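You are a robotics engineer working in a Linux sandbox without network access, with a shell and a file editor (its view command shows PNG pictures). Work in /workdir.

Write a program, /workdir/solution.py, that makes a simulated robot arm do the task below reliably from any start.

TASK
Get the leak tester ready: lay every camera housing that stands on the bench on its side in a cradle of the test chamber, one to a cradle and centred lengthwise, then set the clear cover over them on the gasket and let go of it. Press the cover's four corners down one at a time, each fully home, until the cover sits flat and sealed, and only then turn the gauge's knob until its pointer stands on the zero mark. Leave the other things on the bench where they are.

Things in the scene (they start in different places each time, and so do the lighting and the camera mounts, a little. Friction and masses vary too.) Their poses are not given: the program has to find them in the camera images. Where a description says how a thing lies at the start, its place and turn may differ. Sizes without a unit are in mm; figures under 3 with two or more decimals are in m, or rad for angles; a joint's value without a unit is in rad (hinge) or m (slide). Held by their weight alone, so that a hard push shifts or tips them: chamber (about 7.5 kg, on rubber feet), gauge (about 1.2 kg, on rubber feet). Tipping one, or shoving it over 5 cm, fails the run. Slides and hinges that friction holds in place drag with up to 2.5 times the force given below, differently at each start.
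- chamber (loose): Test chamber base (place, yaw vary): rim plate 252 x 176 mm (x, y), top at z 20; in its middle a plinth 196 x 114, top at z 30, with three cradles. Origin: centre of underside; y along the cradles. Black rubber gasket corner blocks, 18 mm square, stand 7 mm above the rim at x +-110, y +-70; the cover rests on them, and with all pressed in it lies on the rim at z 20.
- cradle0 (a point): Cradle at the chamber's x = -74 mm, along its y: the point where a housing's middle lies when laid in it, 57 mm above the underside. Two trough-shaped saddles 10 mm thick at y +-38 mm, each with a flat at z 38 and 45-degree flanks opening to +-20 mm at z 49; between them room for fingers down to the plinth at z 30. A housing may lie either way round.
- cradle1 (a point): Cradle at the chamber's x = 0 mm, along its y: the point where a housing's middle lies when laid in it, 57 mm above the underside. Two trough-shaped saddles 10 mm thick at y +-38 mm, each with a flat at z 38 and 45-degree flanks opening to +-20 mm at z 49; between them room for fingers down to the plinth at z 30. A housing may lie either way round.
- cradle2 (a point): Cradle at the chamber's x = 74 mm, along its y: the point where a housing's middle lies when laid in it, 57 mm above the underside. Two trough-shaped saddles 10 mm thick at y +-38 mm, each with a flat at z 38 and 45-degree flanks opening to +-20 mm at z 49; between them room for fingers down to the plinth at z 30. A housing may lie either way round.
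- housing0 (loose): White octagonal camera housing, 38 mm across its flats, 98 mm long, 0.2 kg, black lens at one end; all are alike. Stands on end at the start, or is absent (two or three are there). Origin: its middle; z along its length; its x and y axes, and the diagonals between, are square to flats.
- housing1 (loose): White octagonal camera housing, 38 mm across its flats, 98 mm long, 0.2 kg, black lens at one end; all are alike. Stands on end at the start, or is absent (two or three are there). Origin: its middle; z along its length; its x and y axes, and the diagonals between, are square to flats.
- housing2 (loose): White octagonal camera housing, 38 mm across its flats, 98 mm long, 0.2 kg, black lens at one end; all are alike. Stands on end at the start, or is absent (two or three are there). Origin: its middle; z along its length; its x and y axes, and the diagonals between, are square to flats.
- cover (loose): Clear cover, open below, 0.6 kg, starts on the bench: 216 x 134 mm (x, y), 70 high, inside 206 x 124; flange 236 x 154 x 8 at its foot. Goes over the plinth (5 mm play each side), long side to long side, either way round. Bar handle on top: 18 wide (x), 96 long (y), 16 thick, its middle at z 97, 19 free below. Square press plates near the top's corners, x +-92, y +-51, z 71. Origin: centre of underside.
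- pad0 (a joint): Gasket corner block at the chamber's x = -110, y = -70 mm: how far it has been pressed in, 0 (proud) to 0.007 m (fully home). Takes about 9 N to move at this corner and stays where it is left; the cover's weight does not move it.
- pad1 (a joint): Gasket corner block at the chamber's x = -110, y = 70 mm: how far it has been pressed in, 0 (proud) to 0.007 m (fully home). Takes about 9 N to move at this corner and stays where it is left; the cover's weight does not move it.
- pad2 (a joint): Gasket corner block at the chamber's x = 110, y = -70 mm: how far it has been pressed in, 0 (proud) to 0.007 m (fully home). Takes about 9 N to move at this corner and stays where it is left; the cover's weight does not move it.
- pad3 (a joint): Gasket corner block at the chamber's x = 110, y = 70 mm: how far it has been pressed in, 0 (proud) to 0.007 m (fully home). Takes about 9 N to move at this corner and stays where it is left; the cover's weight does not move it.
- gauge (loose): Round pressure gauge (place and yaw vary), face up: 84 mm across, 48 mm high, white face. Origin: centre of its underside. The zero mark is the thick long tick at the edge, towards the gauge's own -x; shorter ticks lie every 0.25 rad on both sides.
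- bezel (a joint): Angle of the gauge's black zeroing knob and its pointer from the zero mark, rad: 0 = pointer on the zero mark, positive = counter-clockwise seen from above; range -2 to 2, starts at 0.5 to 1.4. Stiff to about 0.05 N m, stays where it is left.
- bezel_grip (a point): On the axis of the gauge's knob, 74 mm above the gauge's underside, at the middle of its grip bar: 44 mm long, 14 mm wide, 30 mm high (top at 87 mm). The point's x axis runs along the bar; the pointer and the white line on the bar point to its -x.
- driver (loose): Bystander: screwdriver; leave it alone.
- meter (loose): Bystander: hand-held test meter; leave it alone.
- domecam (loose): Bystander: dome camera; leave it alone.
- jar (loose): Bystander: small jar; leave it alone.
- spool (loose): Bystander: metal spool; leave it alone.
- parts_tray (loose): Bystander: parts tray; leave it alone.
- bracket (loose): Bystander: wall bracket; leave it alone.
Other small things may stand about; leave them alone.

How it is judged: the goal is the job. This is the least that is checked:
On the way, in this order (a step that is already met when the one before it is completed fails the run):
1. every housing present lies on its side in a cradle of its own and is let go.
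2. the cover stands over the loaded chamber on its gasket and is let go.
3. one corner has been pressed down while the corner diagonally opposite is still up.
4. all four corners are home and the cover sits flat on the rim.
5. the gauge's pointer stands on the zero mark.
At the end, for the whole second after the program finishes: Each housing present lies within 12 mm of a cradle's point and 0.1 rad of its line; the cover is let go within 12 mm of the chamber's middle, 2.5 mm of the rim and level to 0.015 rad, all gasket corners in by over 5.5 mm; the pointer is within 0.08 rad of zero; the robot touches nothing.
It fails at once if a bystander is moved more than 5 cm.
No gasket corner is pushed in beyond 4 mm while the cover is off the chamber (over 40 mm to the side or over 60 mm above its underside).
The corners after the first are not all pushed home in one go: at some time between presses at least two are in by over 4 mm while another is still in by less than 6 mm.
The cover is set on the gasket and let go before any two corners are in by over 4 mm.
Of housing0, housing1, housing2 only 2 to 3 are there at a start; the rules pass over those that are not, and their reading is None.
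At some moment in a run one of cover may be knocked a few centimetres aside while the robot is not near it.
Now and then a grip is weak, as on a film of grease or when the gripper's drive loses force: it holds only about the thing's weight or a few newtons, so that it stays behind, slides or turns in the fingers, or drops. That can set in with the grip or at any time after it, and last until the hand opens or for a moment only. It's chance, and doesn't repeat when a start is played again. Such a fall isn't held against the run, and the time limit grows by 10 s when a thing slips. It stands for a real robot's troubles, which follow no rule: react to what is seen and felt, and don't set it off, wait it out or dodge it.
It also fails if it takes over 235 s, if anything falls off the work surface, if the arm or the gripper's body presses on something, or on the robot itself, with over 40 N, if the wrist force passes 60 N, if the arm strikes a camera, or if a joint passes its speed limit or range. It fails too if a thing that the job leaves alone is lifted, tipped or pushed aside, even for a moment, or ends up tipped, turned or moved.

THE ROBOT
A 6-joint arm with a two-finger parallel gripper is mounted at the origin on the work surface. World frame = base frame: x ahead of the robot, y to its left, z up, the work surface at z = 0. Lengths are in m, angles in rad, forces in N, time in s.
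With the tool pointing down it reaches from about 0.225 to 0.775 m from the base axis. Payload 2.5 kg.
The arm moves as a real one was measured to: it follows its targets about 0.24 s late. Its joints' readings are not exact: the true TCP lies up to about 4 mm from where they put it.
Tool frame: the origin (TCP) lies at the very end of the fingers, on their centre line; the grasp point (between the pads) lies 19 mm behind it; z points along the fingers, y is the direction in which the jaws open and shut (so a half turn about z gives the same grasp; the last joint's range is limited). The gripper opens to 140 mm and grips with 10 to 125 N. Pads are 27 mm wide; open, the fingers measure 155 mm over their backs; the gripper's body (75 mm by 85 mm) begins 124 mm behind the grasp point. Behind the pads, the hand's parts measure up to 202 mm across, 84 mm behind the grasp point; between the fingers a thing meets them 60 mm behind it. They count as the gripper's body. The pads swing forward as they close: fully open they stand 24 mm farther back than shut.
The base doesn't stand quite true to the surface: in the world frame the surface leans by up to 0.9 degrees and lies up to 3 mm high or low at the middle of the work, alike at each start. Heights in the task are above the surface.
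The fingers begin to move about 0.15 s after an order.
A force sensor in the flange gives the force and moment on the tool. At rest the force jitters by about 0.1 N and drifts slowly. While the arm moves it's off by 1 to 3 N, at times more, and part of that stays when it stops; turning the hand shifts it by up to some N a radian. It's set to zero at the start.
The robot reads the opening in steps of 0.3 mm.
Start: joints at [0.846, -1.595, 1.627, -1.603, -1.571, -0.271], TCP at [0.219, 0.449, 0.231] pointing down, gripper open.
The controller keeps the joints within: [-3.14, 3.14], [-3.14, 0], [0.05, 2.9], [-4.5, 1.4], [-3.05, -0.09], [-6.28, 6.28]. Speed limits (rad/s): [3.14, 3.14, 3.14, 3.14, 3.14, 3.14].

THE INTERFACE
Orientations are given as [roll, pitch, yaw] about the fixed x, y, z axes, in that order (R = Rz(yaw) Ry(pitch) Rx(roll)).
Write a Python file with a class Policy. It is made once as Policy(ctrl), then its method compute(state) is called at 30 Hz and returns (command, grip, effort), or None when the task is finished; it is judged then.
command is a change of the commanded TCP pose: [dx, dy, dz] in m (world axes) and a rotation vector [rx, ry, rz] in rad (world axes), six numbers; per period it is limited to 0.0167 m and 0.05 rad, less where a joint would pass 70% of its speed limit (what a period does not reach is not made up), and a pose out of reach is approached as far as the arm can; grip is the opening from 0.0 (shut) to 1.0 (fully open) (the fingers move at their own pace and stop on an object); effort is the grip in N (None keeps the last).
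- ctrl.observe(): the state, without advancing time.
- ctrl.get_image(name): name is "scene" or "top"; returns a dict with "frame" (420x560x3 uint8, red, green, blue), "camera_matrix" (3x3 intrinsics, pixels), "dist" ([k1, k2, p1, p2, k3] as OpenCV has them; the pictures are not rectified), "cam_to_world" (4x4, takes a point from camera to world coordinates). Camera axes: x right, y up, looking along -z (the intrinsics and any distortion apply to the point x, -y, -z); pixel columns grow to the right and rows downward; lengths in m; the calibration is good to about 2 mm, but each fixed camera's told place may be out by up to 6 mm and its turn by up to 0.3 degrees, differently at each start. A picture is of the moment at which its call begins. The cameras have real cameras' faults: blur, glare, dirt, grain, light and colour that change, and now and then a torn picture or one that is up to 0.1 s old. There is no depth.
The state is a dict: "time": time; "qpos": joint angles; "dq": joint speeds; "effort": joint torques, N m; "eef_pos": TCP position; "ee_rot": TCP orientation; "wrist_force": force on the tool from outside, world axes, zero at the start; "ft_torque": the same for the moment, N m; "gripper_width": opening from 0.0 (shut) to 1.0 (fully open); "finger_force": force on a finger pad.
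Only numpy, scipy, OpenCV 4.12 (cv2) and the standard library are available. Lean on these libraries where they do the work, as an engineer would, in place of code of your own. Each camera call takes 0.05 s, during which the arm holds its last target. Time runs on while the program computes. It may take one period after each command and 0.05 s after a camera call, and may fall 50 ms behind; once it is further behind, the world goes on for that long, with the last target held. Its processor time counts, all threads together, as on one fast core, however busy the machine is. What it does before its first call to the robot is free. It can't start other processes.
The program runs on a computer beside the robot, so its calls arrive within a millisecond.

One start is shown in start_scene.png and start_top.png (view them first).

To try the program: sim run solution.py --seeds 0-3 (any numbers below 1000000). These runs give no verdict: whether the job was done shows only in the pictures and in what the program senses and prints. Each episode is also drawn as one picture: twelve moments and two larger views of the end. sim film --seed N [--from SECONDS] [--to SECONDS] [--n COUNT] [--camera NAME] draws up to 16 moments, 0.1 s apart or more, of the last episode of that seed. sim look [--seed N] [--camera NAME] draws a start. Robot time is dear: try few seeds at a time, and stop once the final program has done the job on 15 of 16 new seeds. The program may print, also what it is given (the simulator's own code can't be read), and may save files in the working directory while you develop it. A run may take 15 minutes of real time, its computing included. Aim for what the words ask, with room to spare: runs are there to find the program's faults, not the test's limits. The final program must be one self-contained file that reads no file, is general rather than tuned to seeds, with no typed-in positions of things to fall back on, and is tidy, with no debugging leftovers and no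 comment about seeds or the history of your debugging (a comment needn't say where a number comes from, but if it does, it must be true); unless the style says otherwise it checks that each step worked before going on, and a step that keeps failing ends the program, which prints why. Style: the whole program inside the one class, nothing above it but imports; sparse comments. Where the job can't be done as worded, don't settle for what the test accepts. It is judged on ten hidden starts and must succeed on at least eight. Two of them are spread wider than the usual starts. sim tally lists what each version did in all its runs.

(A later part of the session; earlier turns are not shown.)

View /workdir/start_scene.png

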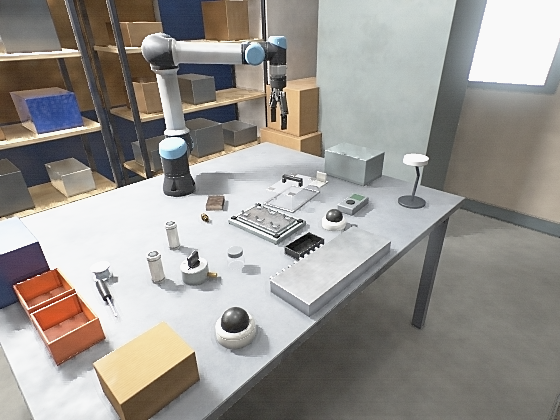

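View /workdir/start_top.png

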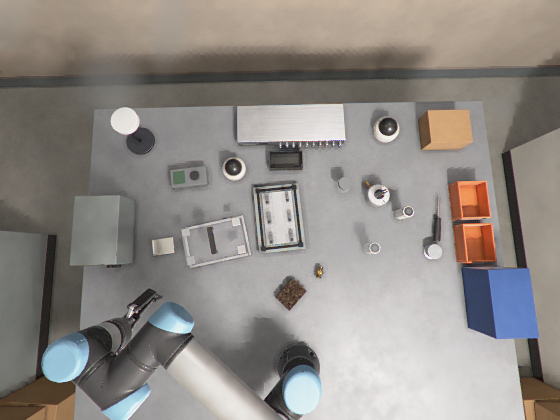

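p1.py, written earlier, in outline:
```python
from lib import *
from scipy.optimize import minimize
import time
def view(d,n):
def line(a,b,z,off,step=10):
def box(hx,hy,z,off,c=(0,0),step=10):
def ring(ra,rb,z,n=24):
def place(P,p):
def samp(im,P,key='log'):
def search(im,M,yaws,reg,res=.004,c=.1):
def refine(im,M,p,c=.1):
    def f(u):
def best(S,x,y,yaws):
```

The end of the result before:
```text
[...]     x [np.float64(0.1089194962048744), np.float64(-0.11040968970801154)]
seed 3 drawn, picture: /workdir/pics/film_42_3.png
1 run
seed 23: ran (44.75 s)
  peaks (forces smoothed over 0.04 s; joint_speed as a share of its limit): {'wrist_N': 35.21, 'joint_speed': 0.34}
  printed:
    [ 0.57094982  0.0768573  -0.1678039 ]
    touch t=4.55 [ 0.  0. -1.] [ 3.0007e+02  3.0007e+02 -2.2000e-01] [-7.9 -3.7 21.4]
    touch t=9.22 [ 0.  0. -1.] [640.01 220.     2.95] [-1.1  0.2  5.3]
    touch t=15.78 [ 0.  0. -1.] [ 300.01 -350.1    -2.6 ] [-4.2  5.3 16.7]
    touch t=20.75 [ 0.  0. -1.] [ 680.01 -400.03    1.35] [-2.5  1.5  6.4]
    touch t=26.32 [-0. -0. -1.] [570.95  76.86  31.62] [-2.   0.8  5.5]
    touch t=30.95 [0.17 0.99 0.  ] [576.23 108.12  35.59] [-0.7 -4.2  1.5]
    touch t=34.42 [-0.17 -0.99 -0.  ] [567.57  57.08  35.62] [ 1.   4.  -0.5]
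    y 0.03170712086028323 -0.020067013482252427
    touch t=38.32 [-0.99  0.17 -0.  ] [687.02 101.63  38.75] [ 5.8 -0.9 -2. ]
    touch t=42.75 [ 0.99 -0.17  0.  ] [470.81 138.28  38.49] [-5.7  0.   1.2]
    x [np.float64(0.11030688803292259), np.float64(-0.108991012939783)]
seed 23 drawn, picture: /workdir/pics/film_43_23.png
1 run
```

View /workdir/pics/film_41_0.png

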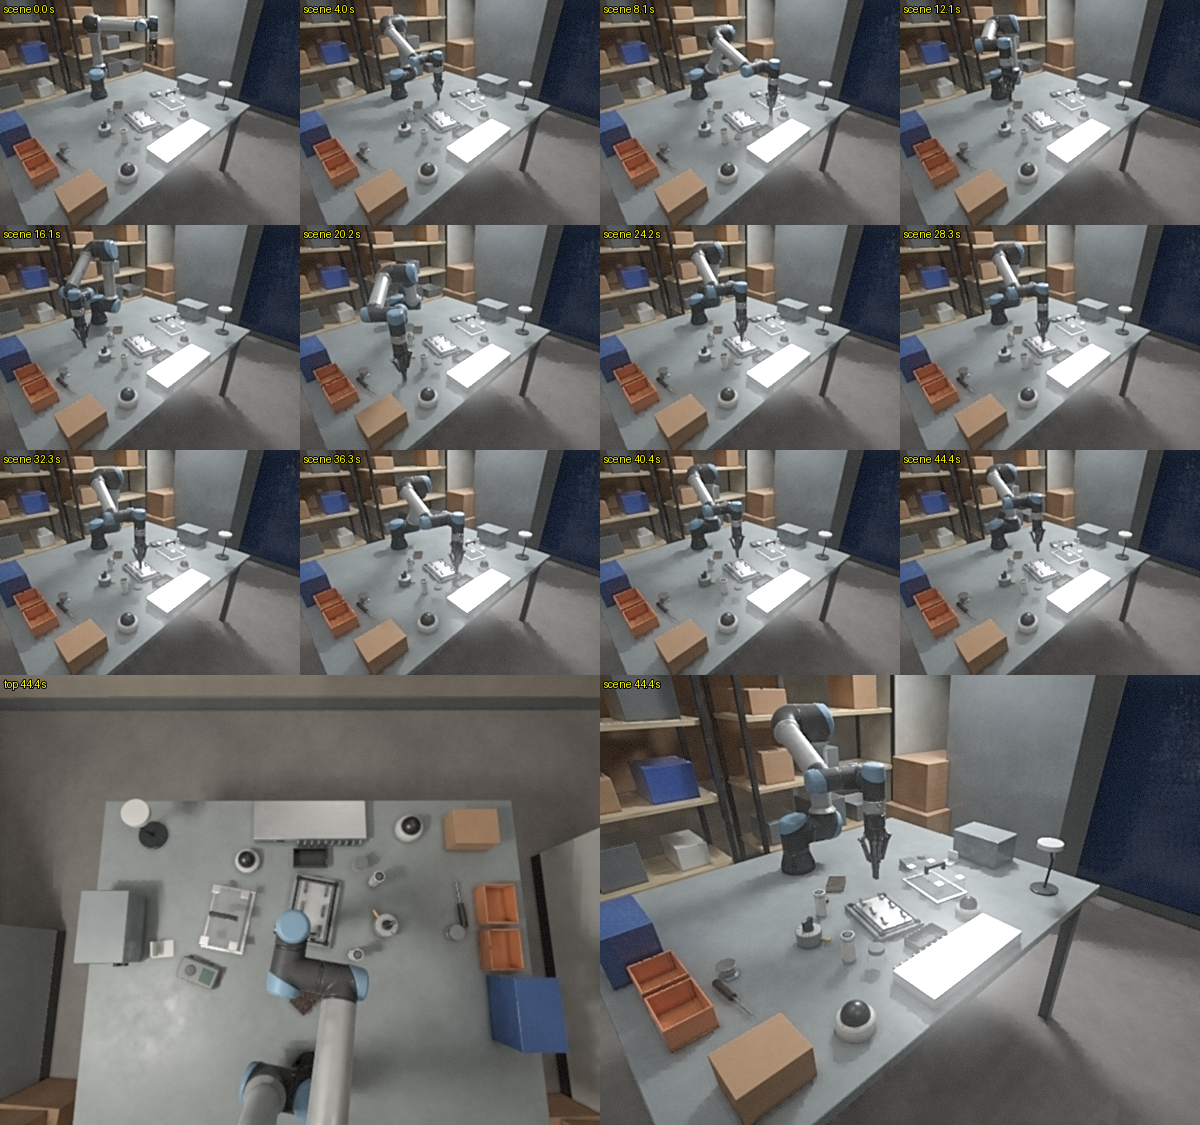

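```bash
cd /workdir; cat > p2.py <<'E'
from p1 import *
R=pickle.load(open('R.pkl','rb'))
GA=np.vstack([ring(37,45,48,36),ring(30,8,48,12)])
A=[];B=[];G={}
Ls=[]
for s in SEEDS:
    d=load(s);r=R[s];out=[]
    for n in('top','scene'):
        im=view(d,n);c=im['rgb'];im['y']=((c[...,0]-c[...,2])/(c.mean(2)+30)).astype(np.float32)
        if n=='top': g=refine(im,GA,r['ga'])[0]
        else:
            reg=(g[0]-.025,g[0]+.025,g[1]-.025,g[1]+.025);p,_=best(*search(im,GA,[0],reg,.001),[0]);g=refine(im,GA,p)[0]
        ya=np.arange(-np.pi,np.pi,.01)
        P=np.array([[x,y,.02] for x in np.arange(.047,.066,.002) for y in(-.003,0,.003)])
        v=np.array([samp(im,place(P,(g[0],g[1],a)),'y').mean() for a in ya]);a=ya[v.argmax()];out.append(a)
        G[s,n]=np.array([g[0],g[1],a])
        if n=='top':
            A.append(patch(im,G[s,n],.048,.08,.08,.00025));B.append(patch(im,G[s,n],.02,.08,.08,.00025))
            im['r']=((c[...,0]-c[...,1])/(c.mean(2)+30)).astype(np.float32)
            P=np.array([[-x,0,.048] for x in np.arange(.028,.038,.002)]);yb=a+np.arange(-.4,.4,.01)
            v=np.array([samp(im,place(P,(g[0],g[1],b)),'r').mean() for b in yb]);out.append(yb[v.argmax()])
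        uv=proj(im,[g[0],g[1],.04])[0].astype(int)
        if s<8: Ls.append(cv2.resize(c[uv[1]-24:uv[1]+24,uv[0]-24:uv[0]+24],(480,480),interpolation=cv2.INTER_CUBIC))
    print(s,np.round([out[0],out[1]-out[0],out[2]-out[0]],2),(G[s,'scene']-G[s,'top']).round(4))
save('m0.png',1.2*np.hstack([np.mean(A,0),np.mean(B,0)]));save('m1.png',tile(Ls,4))
pickle.dump(G,open('G.pkl','wb'))
E
python3 p2.py
```

View /workdir/m0.png

View /workdir/m1.png

```text
0 [ 0.56  0.28 -0.08] [-0.0132  0.0032 -0.08  ]
1 [-0.55 -0.22  0.  ] [ 0.0134 -0.0147  0.    ]
2 [ 0.03  0.02 -0.08] [-0.0022  0.0007 -0.08  ]
3 [ 0.1   0.13 -0.05] [ 0.0065 -0.0008 -0.05  ]
4 [-0.12  0.02 -0.06] [-0.0006 -0.0038 -0.06  ]
5 [-0.25  0.04 -0.02] [ 0.0043 -0.0084 -0.02  ]
6 [-0.77 -0.02 -0.02] [ 0.0049 -0.0006 -0.02  ]
7 [-0.29  0.09 -0.04] [ 0.0013  0.0022 -0.04  ]
8 [-0.47  0.05  0.07] [ 0.0194 -0.006   0.07  ]
9 [ 0.26  0.06 -0.04] [-0.0054 -0.0029 -0.04  ]
10 [ 0.11 -0.2  -0.05] [ 0.0061  0.0012 -0.05  ]
11 [-0.05  0.11 -0.06] [ 0.006  -0.0101 -0.06  ]
12 [ 0.36 -0.07 -0.08] [ 0.0187 -0.0134 -0.08  ]
13 [-0.7   0.27  0.06] [ 0.003  -0.0056  0.06  ]
14 [-0.32  0.04  0.01] [ 0.0028 -0.0066  0.01  ]
15 [-0.44  0.03 -0.02] [ 0.0075 -0.0065 -0.02  ]
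17 [-0.35  0.09 -0.07] [ 0.0156 -0.0118 -0.07  ]
18 [-0.32  0.19 -0.01] [ 0.0123 -0.0078 -0.01  ]
19 [ 0.53  0.03 -0.14] [-0.009 -0.008 -0.14 ]
20 [-0.22 -0.01 -0.13] [ 0.0099  0.0005 -0.13  ]
21 [0.21 0.16 0.1 ] [-0.0045 -0.013   0.1   ]
22 [ 0.41  0.12 -0.05] [ 0.0041  0.0031 -0.05  ]
23 [ 0.29  0.05 -0.05] [ 0.005   0.0034 -0.05  ]
24 [-0.   -0.04 -0.08] [ 0.013  -0.0133 -0.08  ]
25 [ 0.24  0.01 -0.02] [ 0.0107 -0.0094 -0.02  ]
26 [ 0.05 -0.4   0.  ] [ 0.0172 -0.0066  0.    ]
27 [-0.23  0.05 -0.06] [ 0.0074 -0.0005 -0.06  ]
28 [-0.01  0.03 -0.01] [ 0.0064 -0.0043 -0.01  ]
29 [ 0.18  0.06 -0.04] [ 0.0132 -0.0081 -0.04  ]
30 [ 0.57  0.14 -0.09] [ 0.0135 -0.0038 -0.09  ]
31 [-0.42  0.06  0.05] [-0.0075 -0.0086  0.05  ]
32 [-0.94  0.12  0.07] [-0.0007 -0.0101  0.07  ]
33 [ 0.04  0.11 -0.05] [ 0.005 -0.001 -0.05 ]
34 [-0.86  0.06  0.07] [ 0.001  -0.0012  0.07  ]
35 [ 0.28 -0.05 -0.11] [ 0.005  -0.0062 -0.11  ]
36 [-0.08 -0.4  -0.04] [ 0.0092  0.0027 -0.04  ]
37 [-0.57  0.04 -0.07] [ 0.0094  0.0005 -0.07  ]
38 [0.09 0.08 0.02] [-0.0036 -0.014   0.02  ]
39 [ 0.47  0.04 -0.07] [ 0.0123 -0.0001 -0.07  ]
```

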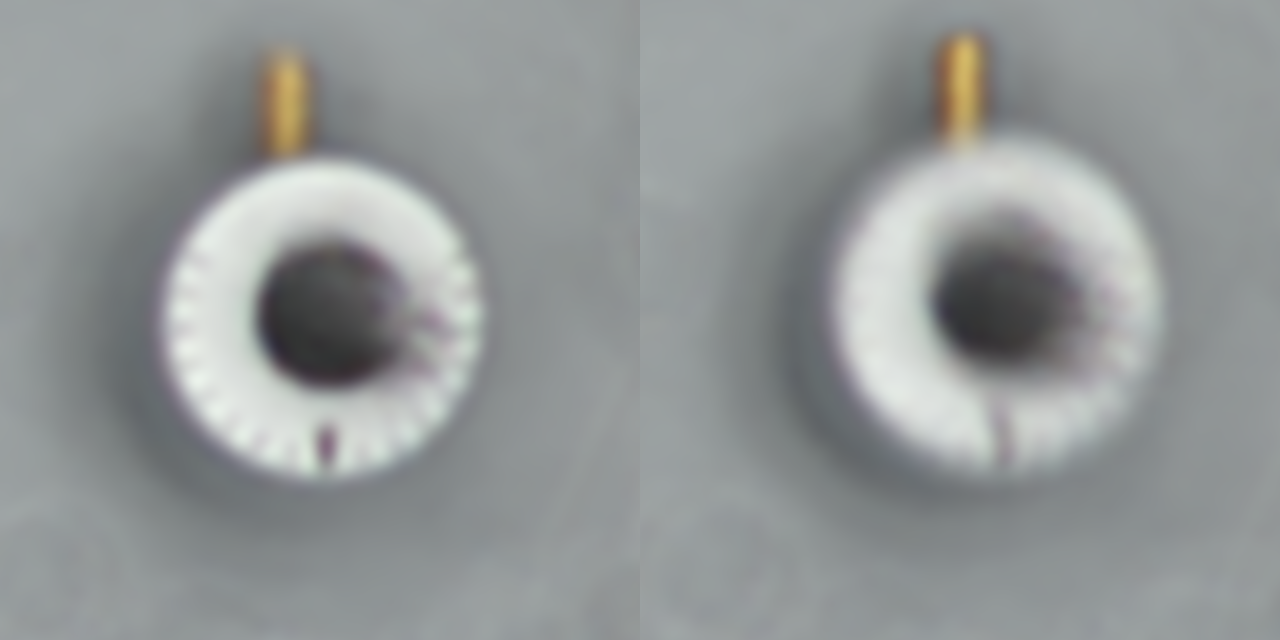

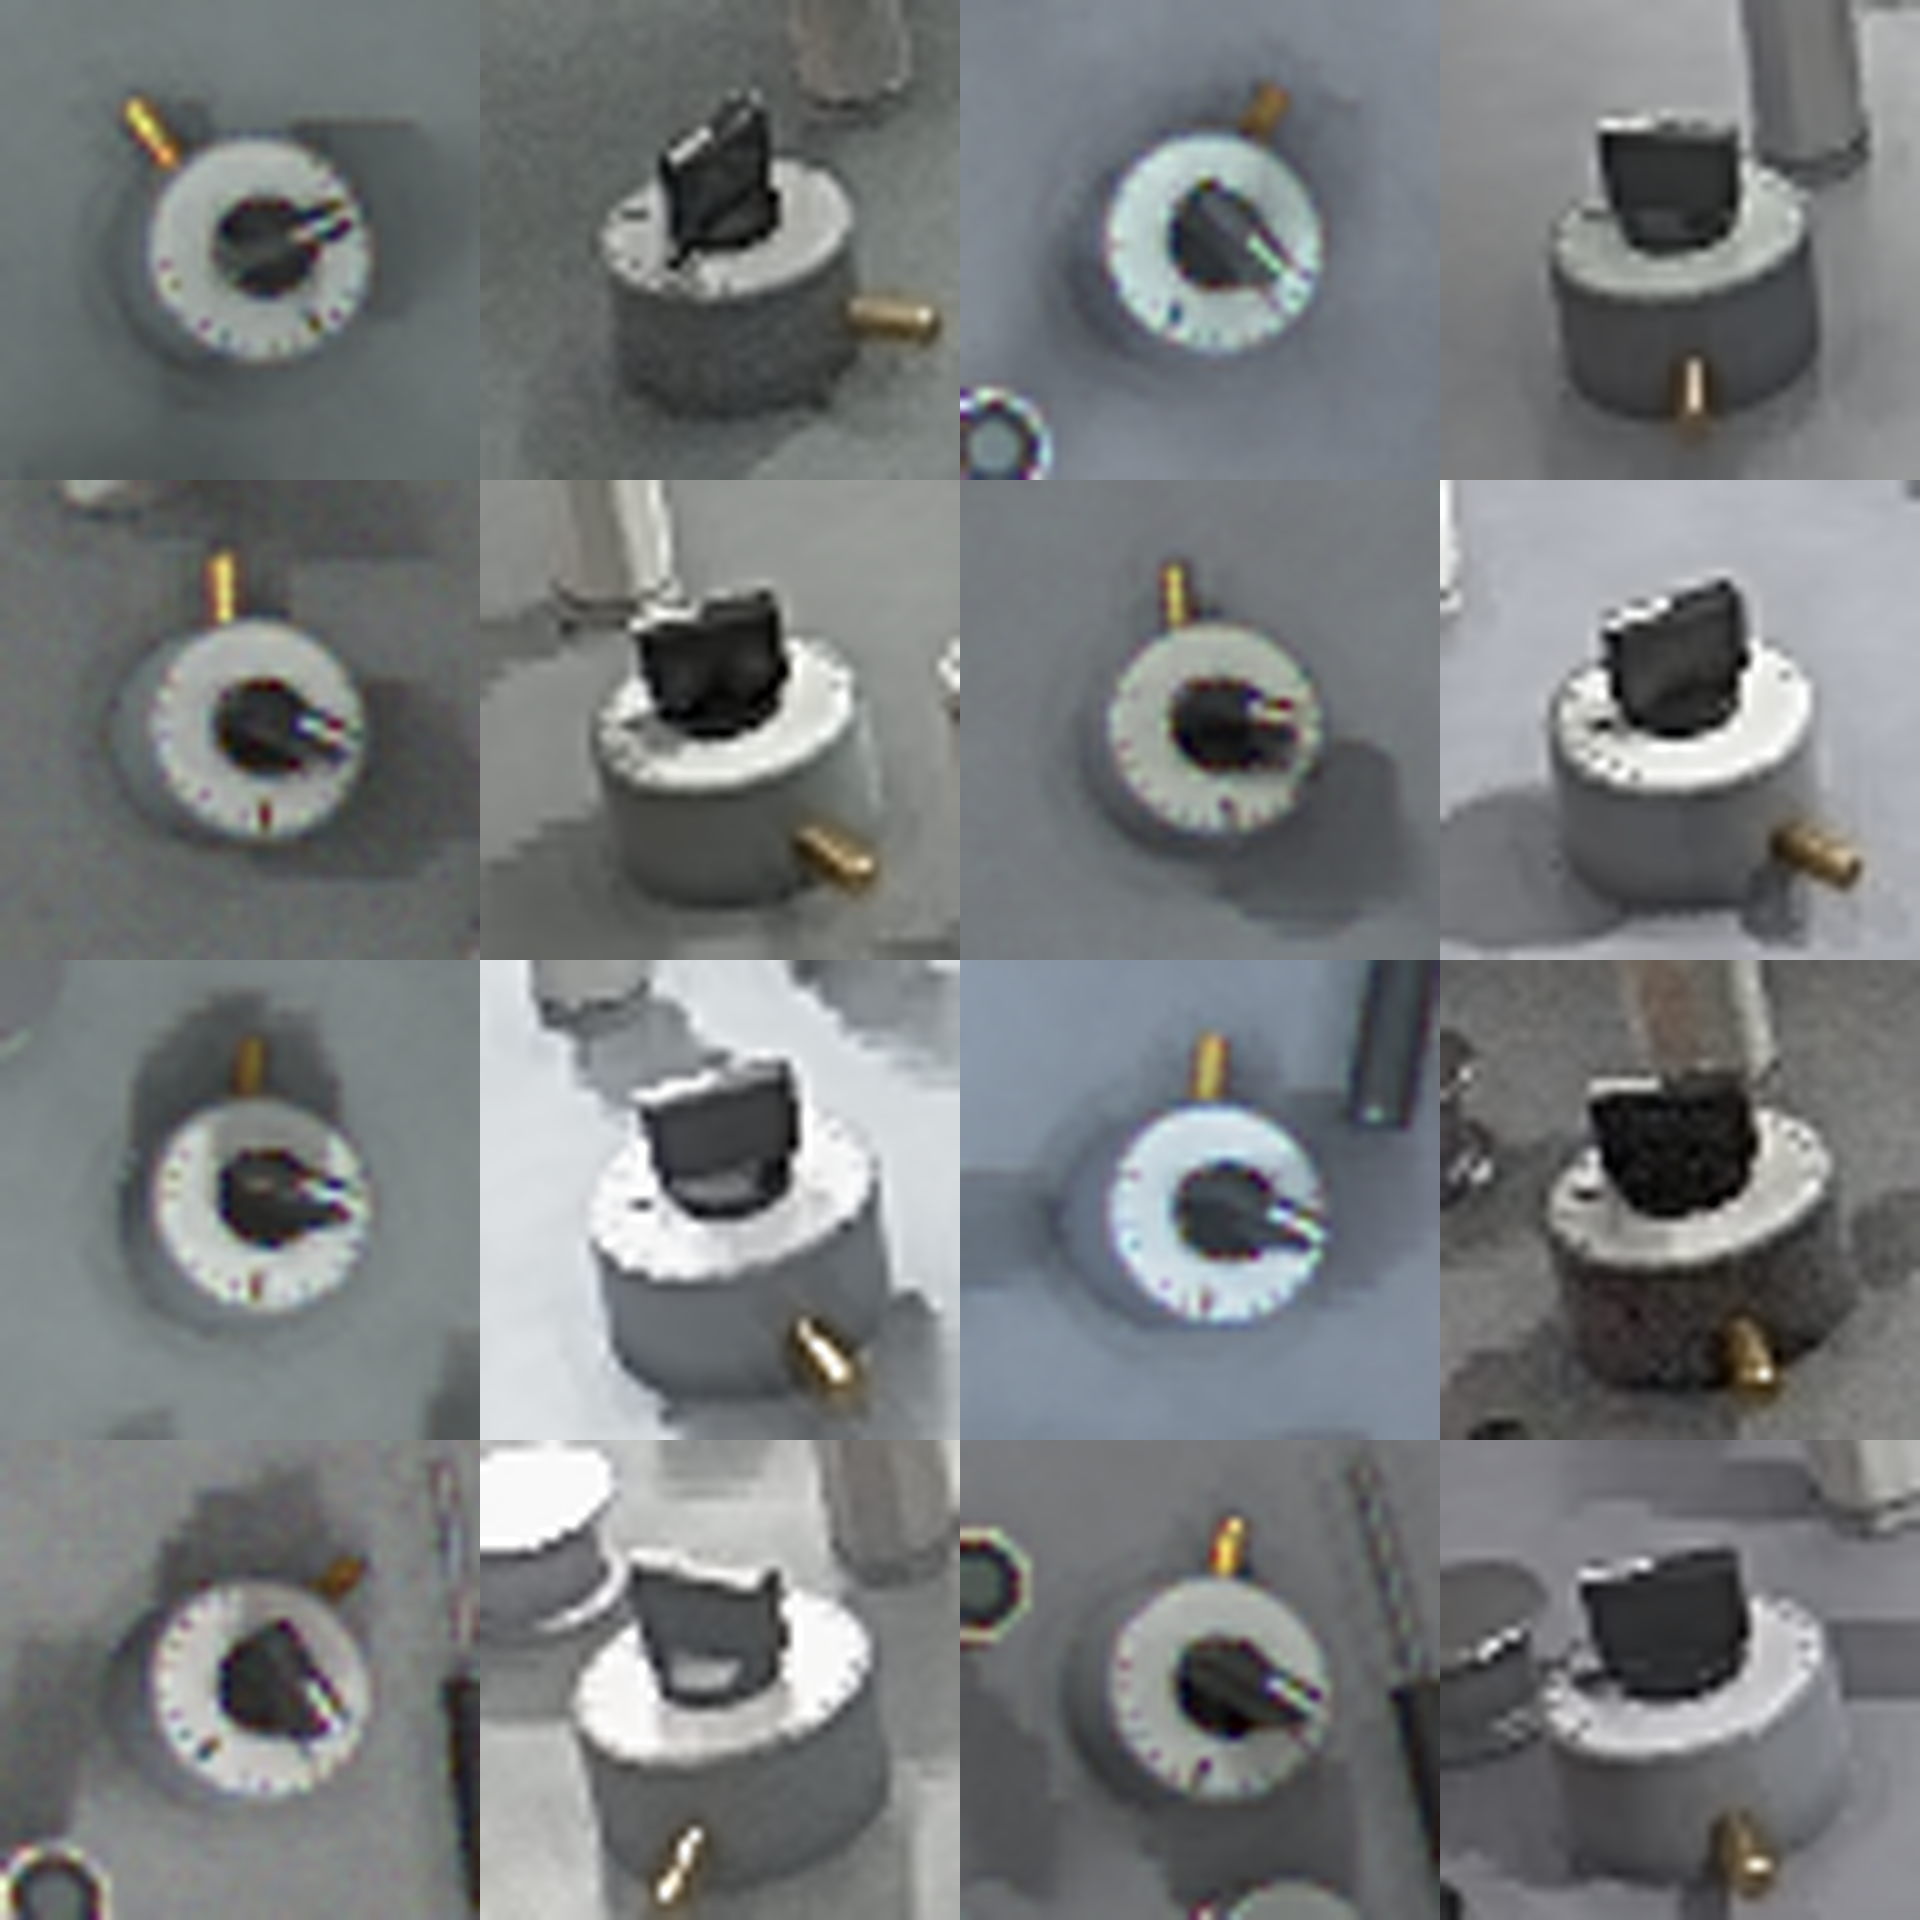

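```bash
cd /workdir; cat > p3.py <<'E'
from p1 import *
from scipy.optimize import least_squares
from scipy.spatial.transform import Rotation as Rot
import p1
R=pickle.load(open('R.pkl','rb'));G=pickle.load(open('G.pkl','rb'))
B=np.eye(4);B[:3,:3]=Rot.from_rotvec([.0038,-.0104,0]).as_matrix();B[2,3]=-.0045
def view2(d,n):
    im=view(d,n);im['cam_to_world']=np.linalg.inv(B)@im['cam_to_world']
    g=im['rgb'].mean(2);im['log']=(g/(cv2.GaussianBlur(g,(0,0),5)+10)).astype(np.float32);return im
def align(im,seen,true):
    uv=proj(im,seen);T=im['cam_to_world'].copy()
    def f(u):
        M=T.copy();M[:3,:3]=Rot.from_rotvec(u[:3]*.003).as_matrix()@T[:3,:3];M[:3,3]+=u[3:]*.004;im['cam_to_world']=M
        return np.r_[(proj(im,true)-uv).ravel()/.3,u]
    r=least_squares(f,np.zeros(6));f(r.x);return r.fun
def strip(hx,hy,z,w): 
    a=box(hx+w/2,hy+w/2,z,w/2,step=16);b=box(hx-w/2,hy-w/2,z,-w/2,step=16);return np.vstack([a,b])
CH=strip(110,70,21,8)
CO=np.vstack([box(118,77,8,-4,step=16),box(107,66,8,4,step=16),box(9,48,105,4,step=6)]+[box(12,12,71,-4,(a*92,b*51),12) for a in(-1,1) for b in(-1,1)])
HO=np.vstack([ring(17,11,98,16)]*2+[ring(17,23,98,16)])
GA=np.vstack([ring(37,44,48,36),ring(28,8,48,12)])
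def local(im,M,p,w=.025):
    q,c=best(*search(im,M,[p[2]],(p[0]-w,p[0]+w,p[1]-w,p[1]+w),.002),[p[2]]);return refine(im,M,q,.2)[0],c
if __name__=='__main__':
  V={};A={k:[] for k in 'abcdef'}
  for s in SEEDS:
    d=load(s);t=view2(d,'top');c=view2(d,'scene');r=R[s]
    ch,c1=local(t,CH,r['ch']);cs,c2=local(c,CH,ch)
    K=np.array([[a*.11,b*.07,.021] for a in(-1,1) for b in(-1,1)]);align(c,place(K,cs),place(K,ch))
    g,_=local(t,GA,r['ga'],.01);gs,_=local(c,GA,g,.01)
    S,x,y=search(t,HO,[0],(.25,.8,-.6,0),.002);S2,_,_=search(c,HO,[0],(.25,.8,-.6,0),.002);S2=cv2.dilate(S2[0].astype(np.float32),np.ones((5,5)))
    T=(S+S2)/2;H=[];sc=[];e=[]
    for i in range(4):
        p,v=best(T,x,y,[0]);T[0][np.hypot(x[:,None]-p[0],y-p[1])<.03]=0;sc.append(round(float(v),2))
        if v>.55:
            p=refine(t,HO,p,.2)[0];q=refine(c,HO,p,.2)[0];p[2]=0;H.append(p);e.append(((q-p)[:2]*1000).round().astype(int).tolist())
            A['a'].append(patch(t,p,.098,.07,.04,.00025))
            u=c['cam_to_world'][:3,3]-np.r_[q[:2],0];u[2]=0;u/=np.linalg.norm(u);w=np.array([-u[1],u[0],0])
            Z,W=np.meshgrid(np.arange(.12,-.02,-.00025),np.arange(-.04,.04,.00025),indexing='ij')
            uv=proj(c,np.r_[q[:2],0]+Z[...,None]*[0,0,1]+W[...,None]*w).astype(np.float32).reshape(*Z.shape,2);A['b'].append(cv2.remap(c['rgb'],uv[...,0],uv[...,1],cv2.INTER_CUBIC))
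    print(s,'%.2f %.2f'%(c1,c2),((cs-ch)*1000).round(),((gs-g)[:2]*1000).round(),sc,e)
    V[s]=dict(t=t,c=c,ch=ch,g=g,gs=gs,H=H)
    A['c'].append(patch(c,ch,.021,.14,.1))
  pickle.dump(V,open('V.pkl','wb'))
  save('m0.png',1.2*np.hstack([np.mean(A[k],0)[:560] for k in 'abc']))
E
python3 p3.py
```

View /workdir/m0.png

```text
0 0.97 0.76 [-27.   9. -16.] [14. -3.] [0.53, 0.5, 0.47, 0.42] []
1 0.99 0.67 [ 13. -15. -14.] [ 1. -3.] [0.88, 0.8, 0.44, 0.42] [[1, -4], [-2, -2]]
2 0.99 0.87 [-3. -0. -8.] [2. 2.] [0.92, 0.9, 0.8, 0.45] [[1, 0], [2, 1], [3, 1]]
3 0.97 0.83 [ 8. -5. -0.] [-0.  1.] [0.82, 0.8, 0.72, 0.43] [[-1, 3], [-3, 2], [-2, 3]]
4 0.99 0.74 [  2.   1. -10.] [ 1. -5.] [0.82, 0.78, 0.57, 0.46] [[-5, 0], [-4, -2], [-2, -2]]
5 1.00 0.83 [ 6. -8. -6.] [-2. -1.] [0.94, 0.91, 0.46, 0.44] [[-3, 0], [-4, -2]]
6 0.98 0.79 [ 7. -2. -7.] [-1.  0.] [0.85, 0.83, 0.64, 0.46] [[-3, 1], [-1, -1], [-1, 0]]
7 0.99 0.78 [  3.   3. -12.] [-2. -1.] [0.84, 0.82, 0.79, 0.42] [[-3, 1], [-3, 1], [-3, 1]]
8 0.98 0.85 [21. -9. -9.] [-0. -0.] [0.78, 0.76, 0.75, 0.48] [[0, 0], [0, 1], [-2, 2]]
9 0.98 0.76 [-8. -2. -5.] [ 4. -1.] [0.88, 0.85, 0.81, 0.48] [[0, 0], [2, -1], [1, 0]]
10 0.99 0.74 [ 7.  2. -5.] [-1. -1.] [0.95, 0.66, 0.66, 0.42] [[1, -1], [1, -1], [0, -1]]
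11 0.96 0.89 [  7.  -8. -11.] [ 0. -2.] [0.85, 0.83, 0.82, 0.39] [[-2, 0], [-2, 1], [-3, 1]]
12 1.00 0.93 [ 16. -14.   2.] [ 0. -2.] [0.86, 0.83, 0.44, 0.43] [[1, 1], [0, 0]]
13 0.98 0.89 [  2.  -8. -12.] [1. 2.] [0.83, 0.79, 0.44, 0.4] [[-1, 1], [1, 2]]
14 0.99 0.79 [  2.  -4. -11.] [ 1. -3.] [0.87, 0.85, 0.82, 0.47] [[1, -1], [-1, -1], [1, -2]]
15 0.99 0.78 [ 9. -7. -8.] [-1. -3.] [0.84, 0.82, 0.42, 0.41] [[-2, -1], [-2, 0]]
17 1.00 0.81 [ 15. -12.   3.] [ 1. -3.] [0.9, 0.9, 0.89, 0.44] [[1, -2], [-2, -1], [-3, -1]]
18 0.99 0.80 [15. -7. -3.] [ 1. -3.] [0.94, 0.9, 0.72, 0.47] [[-2, 1], [-2, -1], [-2, -2]]
19 0.99 0.81 [ -5.  -8. -14.] [-3. -1.] [0.83, 0.78, 0.41, 0.41] [[-4, 1], [-4, 0]]
20 0.96 0.88 [ 11.  -3. -18.] [-1.  2.] [0.91, 0.85, 0.84, 0.5] [[-2, 3], [-2, 3], [-2, 2]]
21 0.99 0.73 [-6. -5. 14.] [-3. -3.] [0.83, 0.8, 0.8, 0.41] [[-3, 1], [-1, 1], [-2, 1]]
22 0.98 0.84 [  2.   3. -14.] [3. 1.] [0.91, 0.88, 0.4, 0.39] [[1, 0], [-1, 1]]
23 0.98 0.81 [ 6.  3. -5.] [1. 0.] [0.79, 0.78, 0.37, 0.36] [[-2, 1], [-1, 1]]
24 1.00 0.80 [ 15. -19.  -6.] [-3.  0.] [0.94, 0.89, 0.87, 0.49] [[-2, 0], [-2, -1], [-1, 0]]
25 0.96 0.88 [ 15.  -8. -22.] [-0. -4.] [0.83, 0.82, 0.73, 0.45] [[-1, -1], [-4, -1], [-2, -2]]
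26 0.98 0.80 [12. -4. -1.] [ 5. -4.] [0.94, 0.92, 0.42, 0.41] [[1, 0], [2, -1]]
27 0.99 0.74 [ 8. -2.  1.] [0. 0.] [0.86, 0.83, 0.79, 0.42] [[-1, 1], [-1, 2], [-1, 2]]
28 0.97 0.75 [  9.  -3. -12.] [-1. -2.] [0.85, 0.84, 0.84, 0.36] [[-2, -1], [-3, 0], [-3, 1]]
29 0.99 0.77 [ 14. -10. -13.] [-1. -1.] [0.8, 0.79, 0.44, 0.41] [[-4, 0], [-3, 0]]
30 1.00 0.83 [ 18.  -5. -19.] [-1. -3.] [0.84, 0.83, 0.8, 0.44] [[-6, 1], [-3, 1], [-4, -1]]
31 0.99 0.91 [-10.  -4.  -3.] [-0. -2.] [0.91, 0.88, 0.85, 0.46] [[-2, 0], [-2, 1], [-1, 1]]
32 0.97 0.75 [  2. -12.  -9.] [-3. -0.] [0.85, 0.81, 0.51, 0.39] [[-5, 0], [-5, 0]]
33 0.98 0.67 [  6.  -1. -11.] [-0. -1.] [0.98, 0.97, 0.93, 0.46] [[-1, -1], [-1, 0], [-2, 0]]
34 0.99 0.83 [ 2.  0. -6.] [-2. -1.] [0.8, 0.79, 0.45, 0.43] [[0, 0], [-2, 0]]
35 0.99 0.84 [  7. -10.  -5.] [-1.  3.] [0.92, 0.85, 0.53, 0.44] [[-2, 3], [-3, 3]]
36 0.98 0.89 [10.  2. -9.] [-0.  1.] [0.87, 0.82, 0.8, 0.39] [[-2, 2], [-2, 3], [-1, 2]]
37 0.99 0.75 [14. -4. -7.] [-3.  3.] [0.93, 0.92, 0.47, 0.46] [[-1, 1], [0, 0]]
38 0.98 0.90 [  1. -14.  -9.] [-4. -1.] [0.84, 0.81, 0.77, 0.42] [[-3, 1], [-3, 0], [-2, 1]]
39 0.92 0.89 [16. -3. -9.] [-1. -0.] [0.83, 0.79, 0.45, 0.41] [[-2, 2], [-2, 1]]
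```

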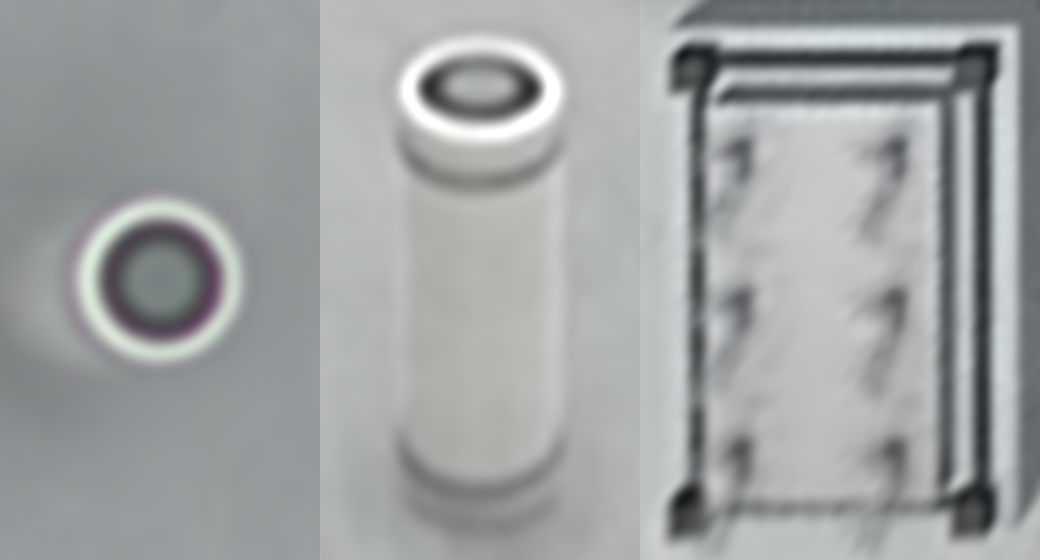

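```bash
cd /workdir; cat > p4.py <<'E'
from p3 import *
V=pickle.load(open('V.pkl','rb'))
def tick(a,r0,r1,off,n):
    P=np.array([[[-r,s*off,48],[-r,0,48]] for r in np.linspace(r0,r1,n) for s in(-1,1)])/1000;return place(P,(0,0,a))
ZT=tick(0,28,38,4,5);ST=np.vstack([tick(k*.25,34,37,4,2) for k in range(-7,8) if k])
def brass(z): return np.array([[[x,s*2,z],[x,s*10,z]] for x in np.linspace(48,68,8) for s in(-1,1)])/1000
def yaw(im,M,g,ys,key='log',c=.2):
    v=np.array([samp(im,place(M,(g[0],g[1],a)),key) for a in ys]);sc=np.arcsinh((v[...,0]-v[...,1])/c).mean(1);return ys[sc.argmax()],sc.max()
O=[]
for s in SEEDS:
    v=V[s];t,c=v['t'],v['c'];a0=G[s,'top'][2]
    for im in(t,c):
        k=im['rgb'];im['y']=(((k[...,0]+k[...,1])/2-k[...,2])/(k.mean(2)+30)).astype(np.float32)
    g=v['g'];gs=local(c,GA,g,.02)[0];ys=a0+np.arange(-.2,.2,.003);y2=a0+.02+np.arange(-.12,.12,.003)
    o=[yaw(t,ZT,g,ys)[0],yaw(t,np.vstack([ZT,ST]),g,ys)[0],yaw(t,ST,g,y2)[0]]+[yaw(t,brass(z),g,ys,'y')[0] for z in(16,20,24)]+[yaw(c,brass(z),gs,ys,'y')[0] for z in(16,20,24)]+[yaw(c,np.vstack([ZT,ST]),gs,y2)[0]]
    O.append(o);print(s,((np.array(o)-o[1])*1000).round())
O=np.array(O);np.set_printoptions(precision=0,suppress=True,linewidth=200)
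D=(O[:,:,None]-O[:,None])*1000;print(D.mean(0));print(D.std(0))
# discs
for nm,reg,rs,zs in(('spool',(.3,.62,-.6,-.36),range(24,36,2),range(26,56,4)),('jar',(.62,.85,-.35,0),range(20,30,2),range(50,86,4))):
  T=np.zeros((len(rs),len(zs)))
  for s in (1,2,3,6,9,10,13,14):
    v=V[s]
    for i,r in enumerate(rs):
      for j,z in enumerate(zs):
        X,Y=np.meshgrid(np.arange(reg[0],reg[1],.002),np.arange(reg[2],reg[3],.002),indexing='ij');S=0
        for im in(v['t'],v['c']):
            pl=samp(im,np.dstack([X,Y,X*0+z/1000]));q=0
            for a,b in np.rint(ring(r-3,r+3,0)[...,:2]/.002).astype(int): q=q+np.tanh(abs(np.roll(pl,-a,(0,1))-np.roll(pl,-b,(0,1)))/.15)
            S=S+q/48
        S[np.hypot(X-v['g'][0],Y-v['g'][1])<.06]=0
        for h in v['H']: S[np.hypot(X-h[0],Y-h[1])<.045]=0
        T[i,j]+=S.max()/8
  print(nm,list(rs),list(zs));print(T*100)
E
python3 p4.py
```

```text
0 [  24.    0.   -5.  -33.  -12.    6.  -18. -102. -186.  -44.]
1 [ -9.   0.   4. -18. -18.  -3. -30. -21. -15.  25.]
2 [   0.    0.   -2.  -18.    3.   21.  -69. -117. -153.  -53.]
3 [  15.    0.    1.  -72.  -51.  -27.  -42. -102. -156.  -71.]
4 [ -12.    0.   10.  -51.  -30.  -12.  -15.  -87. -108.  -35.]
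5 [  6.   0.  -2. -54. -27.   0. -51. -60. -63.  10.]
6 [ 12.   0.  -5. -33. -24.  -6. -33. -39. -12. -20.]
7 [  9.   0.   1. -48. -21.   0. -42. -45. -42. 112.]
8 [  3.   0.   1. -27. -12.   0.  24.  39.  57.  70.]
9 [  51.    0.   -8.  -54.  -24.   -3.  -24.  -81. -156.  -86.]
10 [   0.    0.    1.  -30.  -12.    3.  -60. -126. -180.    4.]
11 [  9.   0. -17.  -6.  18.  39. -42. -69. -87. -20.]
12 [   6.    0.    1.    3.   33.   63.   39.  -51. -102.  -32.]
13 [  6.   0.  -2.  -9.   6.  21. -30.  -6. 135.  49.]
14 [  15.    0.   -8.  -63.  -48.  -30.  -33.  -48.  -66. -140.]
15 [  21.    0.   -5.  -45.  -30.   -9.  -39.  -39.  -36. -122.]
17 [  36.    0.  -11.  -84.  -60.  -39. -144. -153. -153. -164.]
18 [  0.   0. -20. -63. -45. -30. -21. -33. -51. -29.]
19 [  21.    0.   -5.  -18.    6.   30.  -84. -156. -201.  -50.]
20 [  15.    0.   -8.  -24.    0.   33.  -21.  -30. -129.  142.]
21 [  6.   0.  -5. -87. -57. -33.  18. -30. -69. -74.]
22 [   6.    0.   -5.  -60.  -39.  -18.  -45. -129. -198. -104.]
23 [  24.    0.   -5.  -30.   -6.   15.  -24.  -81. -150.  -77.]
24 [ 48.   0.  -2. -36. -12.  12. -42. -81. -93. -26.]
25 [  9.   0.   1. -42. -18.  -3.  12. -48. -96. -92.]
26 [  45.    0.   -5.  -60.  -36.  -12.  -30.  -78. -108.  -77.]
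27 [  15.    0.   -5.  -54.  -36.  -21.  -60.  -75.  -93. -134.]
28 [ 24.   0.  -8. -24.   3.  15.   0. -33. -66. 136.]
29 [  12.    0.   -2.  -48.  -21.    3.  -27.  -69. -102.  109.]
30 [  15.    0.   -5.  -39.  -15.   12.  -78. -159. -219.  -50.]
31 [ 24.   0.  -8. -48. -24.   3. -36. -24. -12. -38.]
32 [   3.    0.   -2.  -51.  -45.  -24.  -18.   45. -123.   94.]
33 [  45.    0.   -8.  -60.  -36.  -12.  -57. -117. -162.  -38.]
34 [ 15.   0.  -2. -48. -36. -21.   3.  36.  63. -11.]
35 [   9.    0.   -2.   15.   39.   69.  -42. -102. -141.  -14.]
36 [ 24.   0. -11. -27.  -3.  18. -36. -60. -81. 136.]
37 [   9.    0.   -2.  -48.  -30.   -9.  -42. -159. -138.  -17.]
38 [  9.   0. -14. -51. -18.  15.  21. -12. -27. -47.]
39 [  30.    0.   -8.  -36.  -12.    9.  -72. -150. -213.  -50.]
[[   0.   15.   20.   56.   35.   13.   48.   83.  111.   37.]
 [ -15.    0.    5.   41.   19.   -2.   33.   68.   96.   21.]
 [ -20.   -5.    0.   36.   15.   -6.   29.   63.   91.   17.]
 [ -56.  -41.  -36.    0.  -21.  -42.   -7.   27.   55.  -19.]
 [ -35.  -19.  -15.   21.    0.  -21.   14.   49.   76.    2.]
 [ -13.    2.    6.   42.   21.    0.   35.   70.   98.   23.]
 [ -48.  -33.  -29.    7.  -14.  -35.    0.   35.   63.  -12.]
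 [ -83.  -68.  -63.  -27.  -49.  -70.  -35.    0.   28.  -47.]
 [-111.  -96.  -91.  -55.  -76.  -98.  -63.  -28.    0.  -74.]
 [ -37.  -21.  -17.   19.   -2.  -23.   12.   47.   74.    0.]]
[[ 0. 15. 17. 29. 28. 28. 40. 59. 82. 82.]
 [15.  0.  5. 22. 22. 24. 33. 53. 77. 77.]
 [17.  5.  0. 22. 22. 24. 33. 53. 77. 77.]
 [29. 22. 22.  0.  7. 10. 37. 56. 78. 71.]
 [28. 22. 22.  7.  0.  5. 37. 59. 81. 72.]
 [28. 24. 24. 10.  5.  0. 38. 60. 83. 73.]
 [40. 33. 33. 37. 37. 38.  0. 38. 68. 74.]
 [59. 53. 53. 56. 59. 60. 38.  0. 47. 73.]
 [82. 77. 77. 78. 81. 83. 68. 47.  0. 92.]
 [82. 77. 77. 71. 72. 73. 74. 73. 92.  0.]]
spool [24, 26, 28, 30, 32, 34] [26, 30, 34, 38, 42, 46, 50, 54]
[[69. 69. 71. 73. 73. 69. 66. 66.]
 [66. 68. 73. 79. 75. 67. 65. 64.]
 [65. 69. 76. 83. 75. 67. 64. 64.]
 [58. 60. 67. 70. 65. 59. 57. 56.]
 [60. 62. 64. 65. 63. 60. 59. 58.]
 [57. 59. 59. 59. 59. 57. 56. 54.]]
jar [20, 22, 24, 26, 28] [50, 54, 58, 62, 66, 70, 74, 78, 82]
[[79. 77. 76. 75. 75. 74. 74. 74. 74.]
 [75. 73. 73. 71. 69. 68. 68. 70. 71.]
 [77. 77. 77. 74. 73. 72. 72. 72. 72.]
 [72. 73. 71. 68. 67. 66. 66. 67. 66.]
 [72. 72. 70. 68. 68. 66. 67. 66. 67.]]
```

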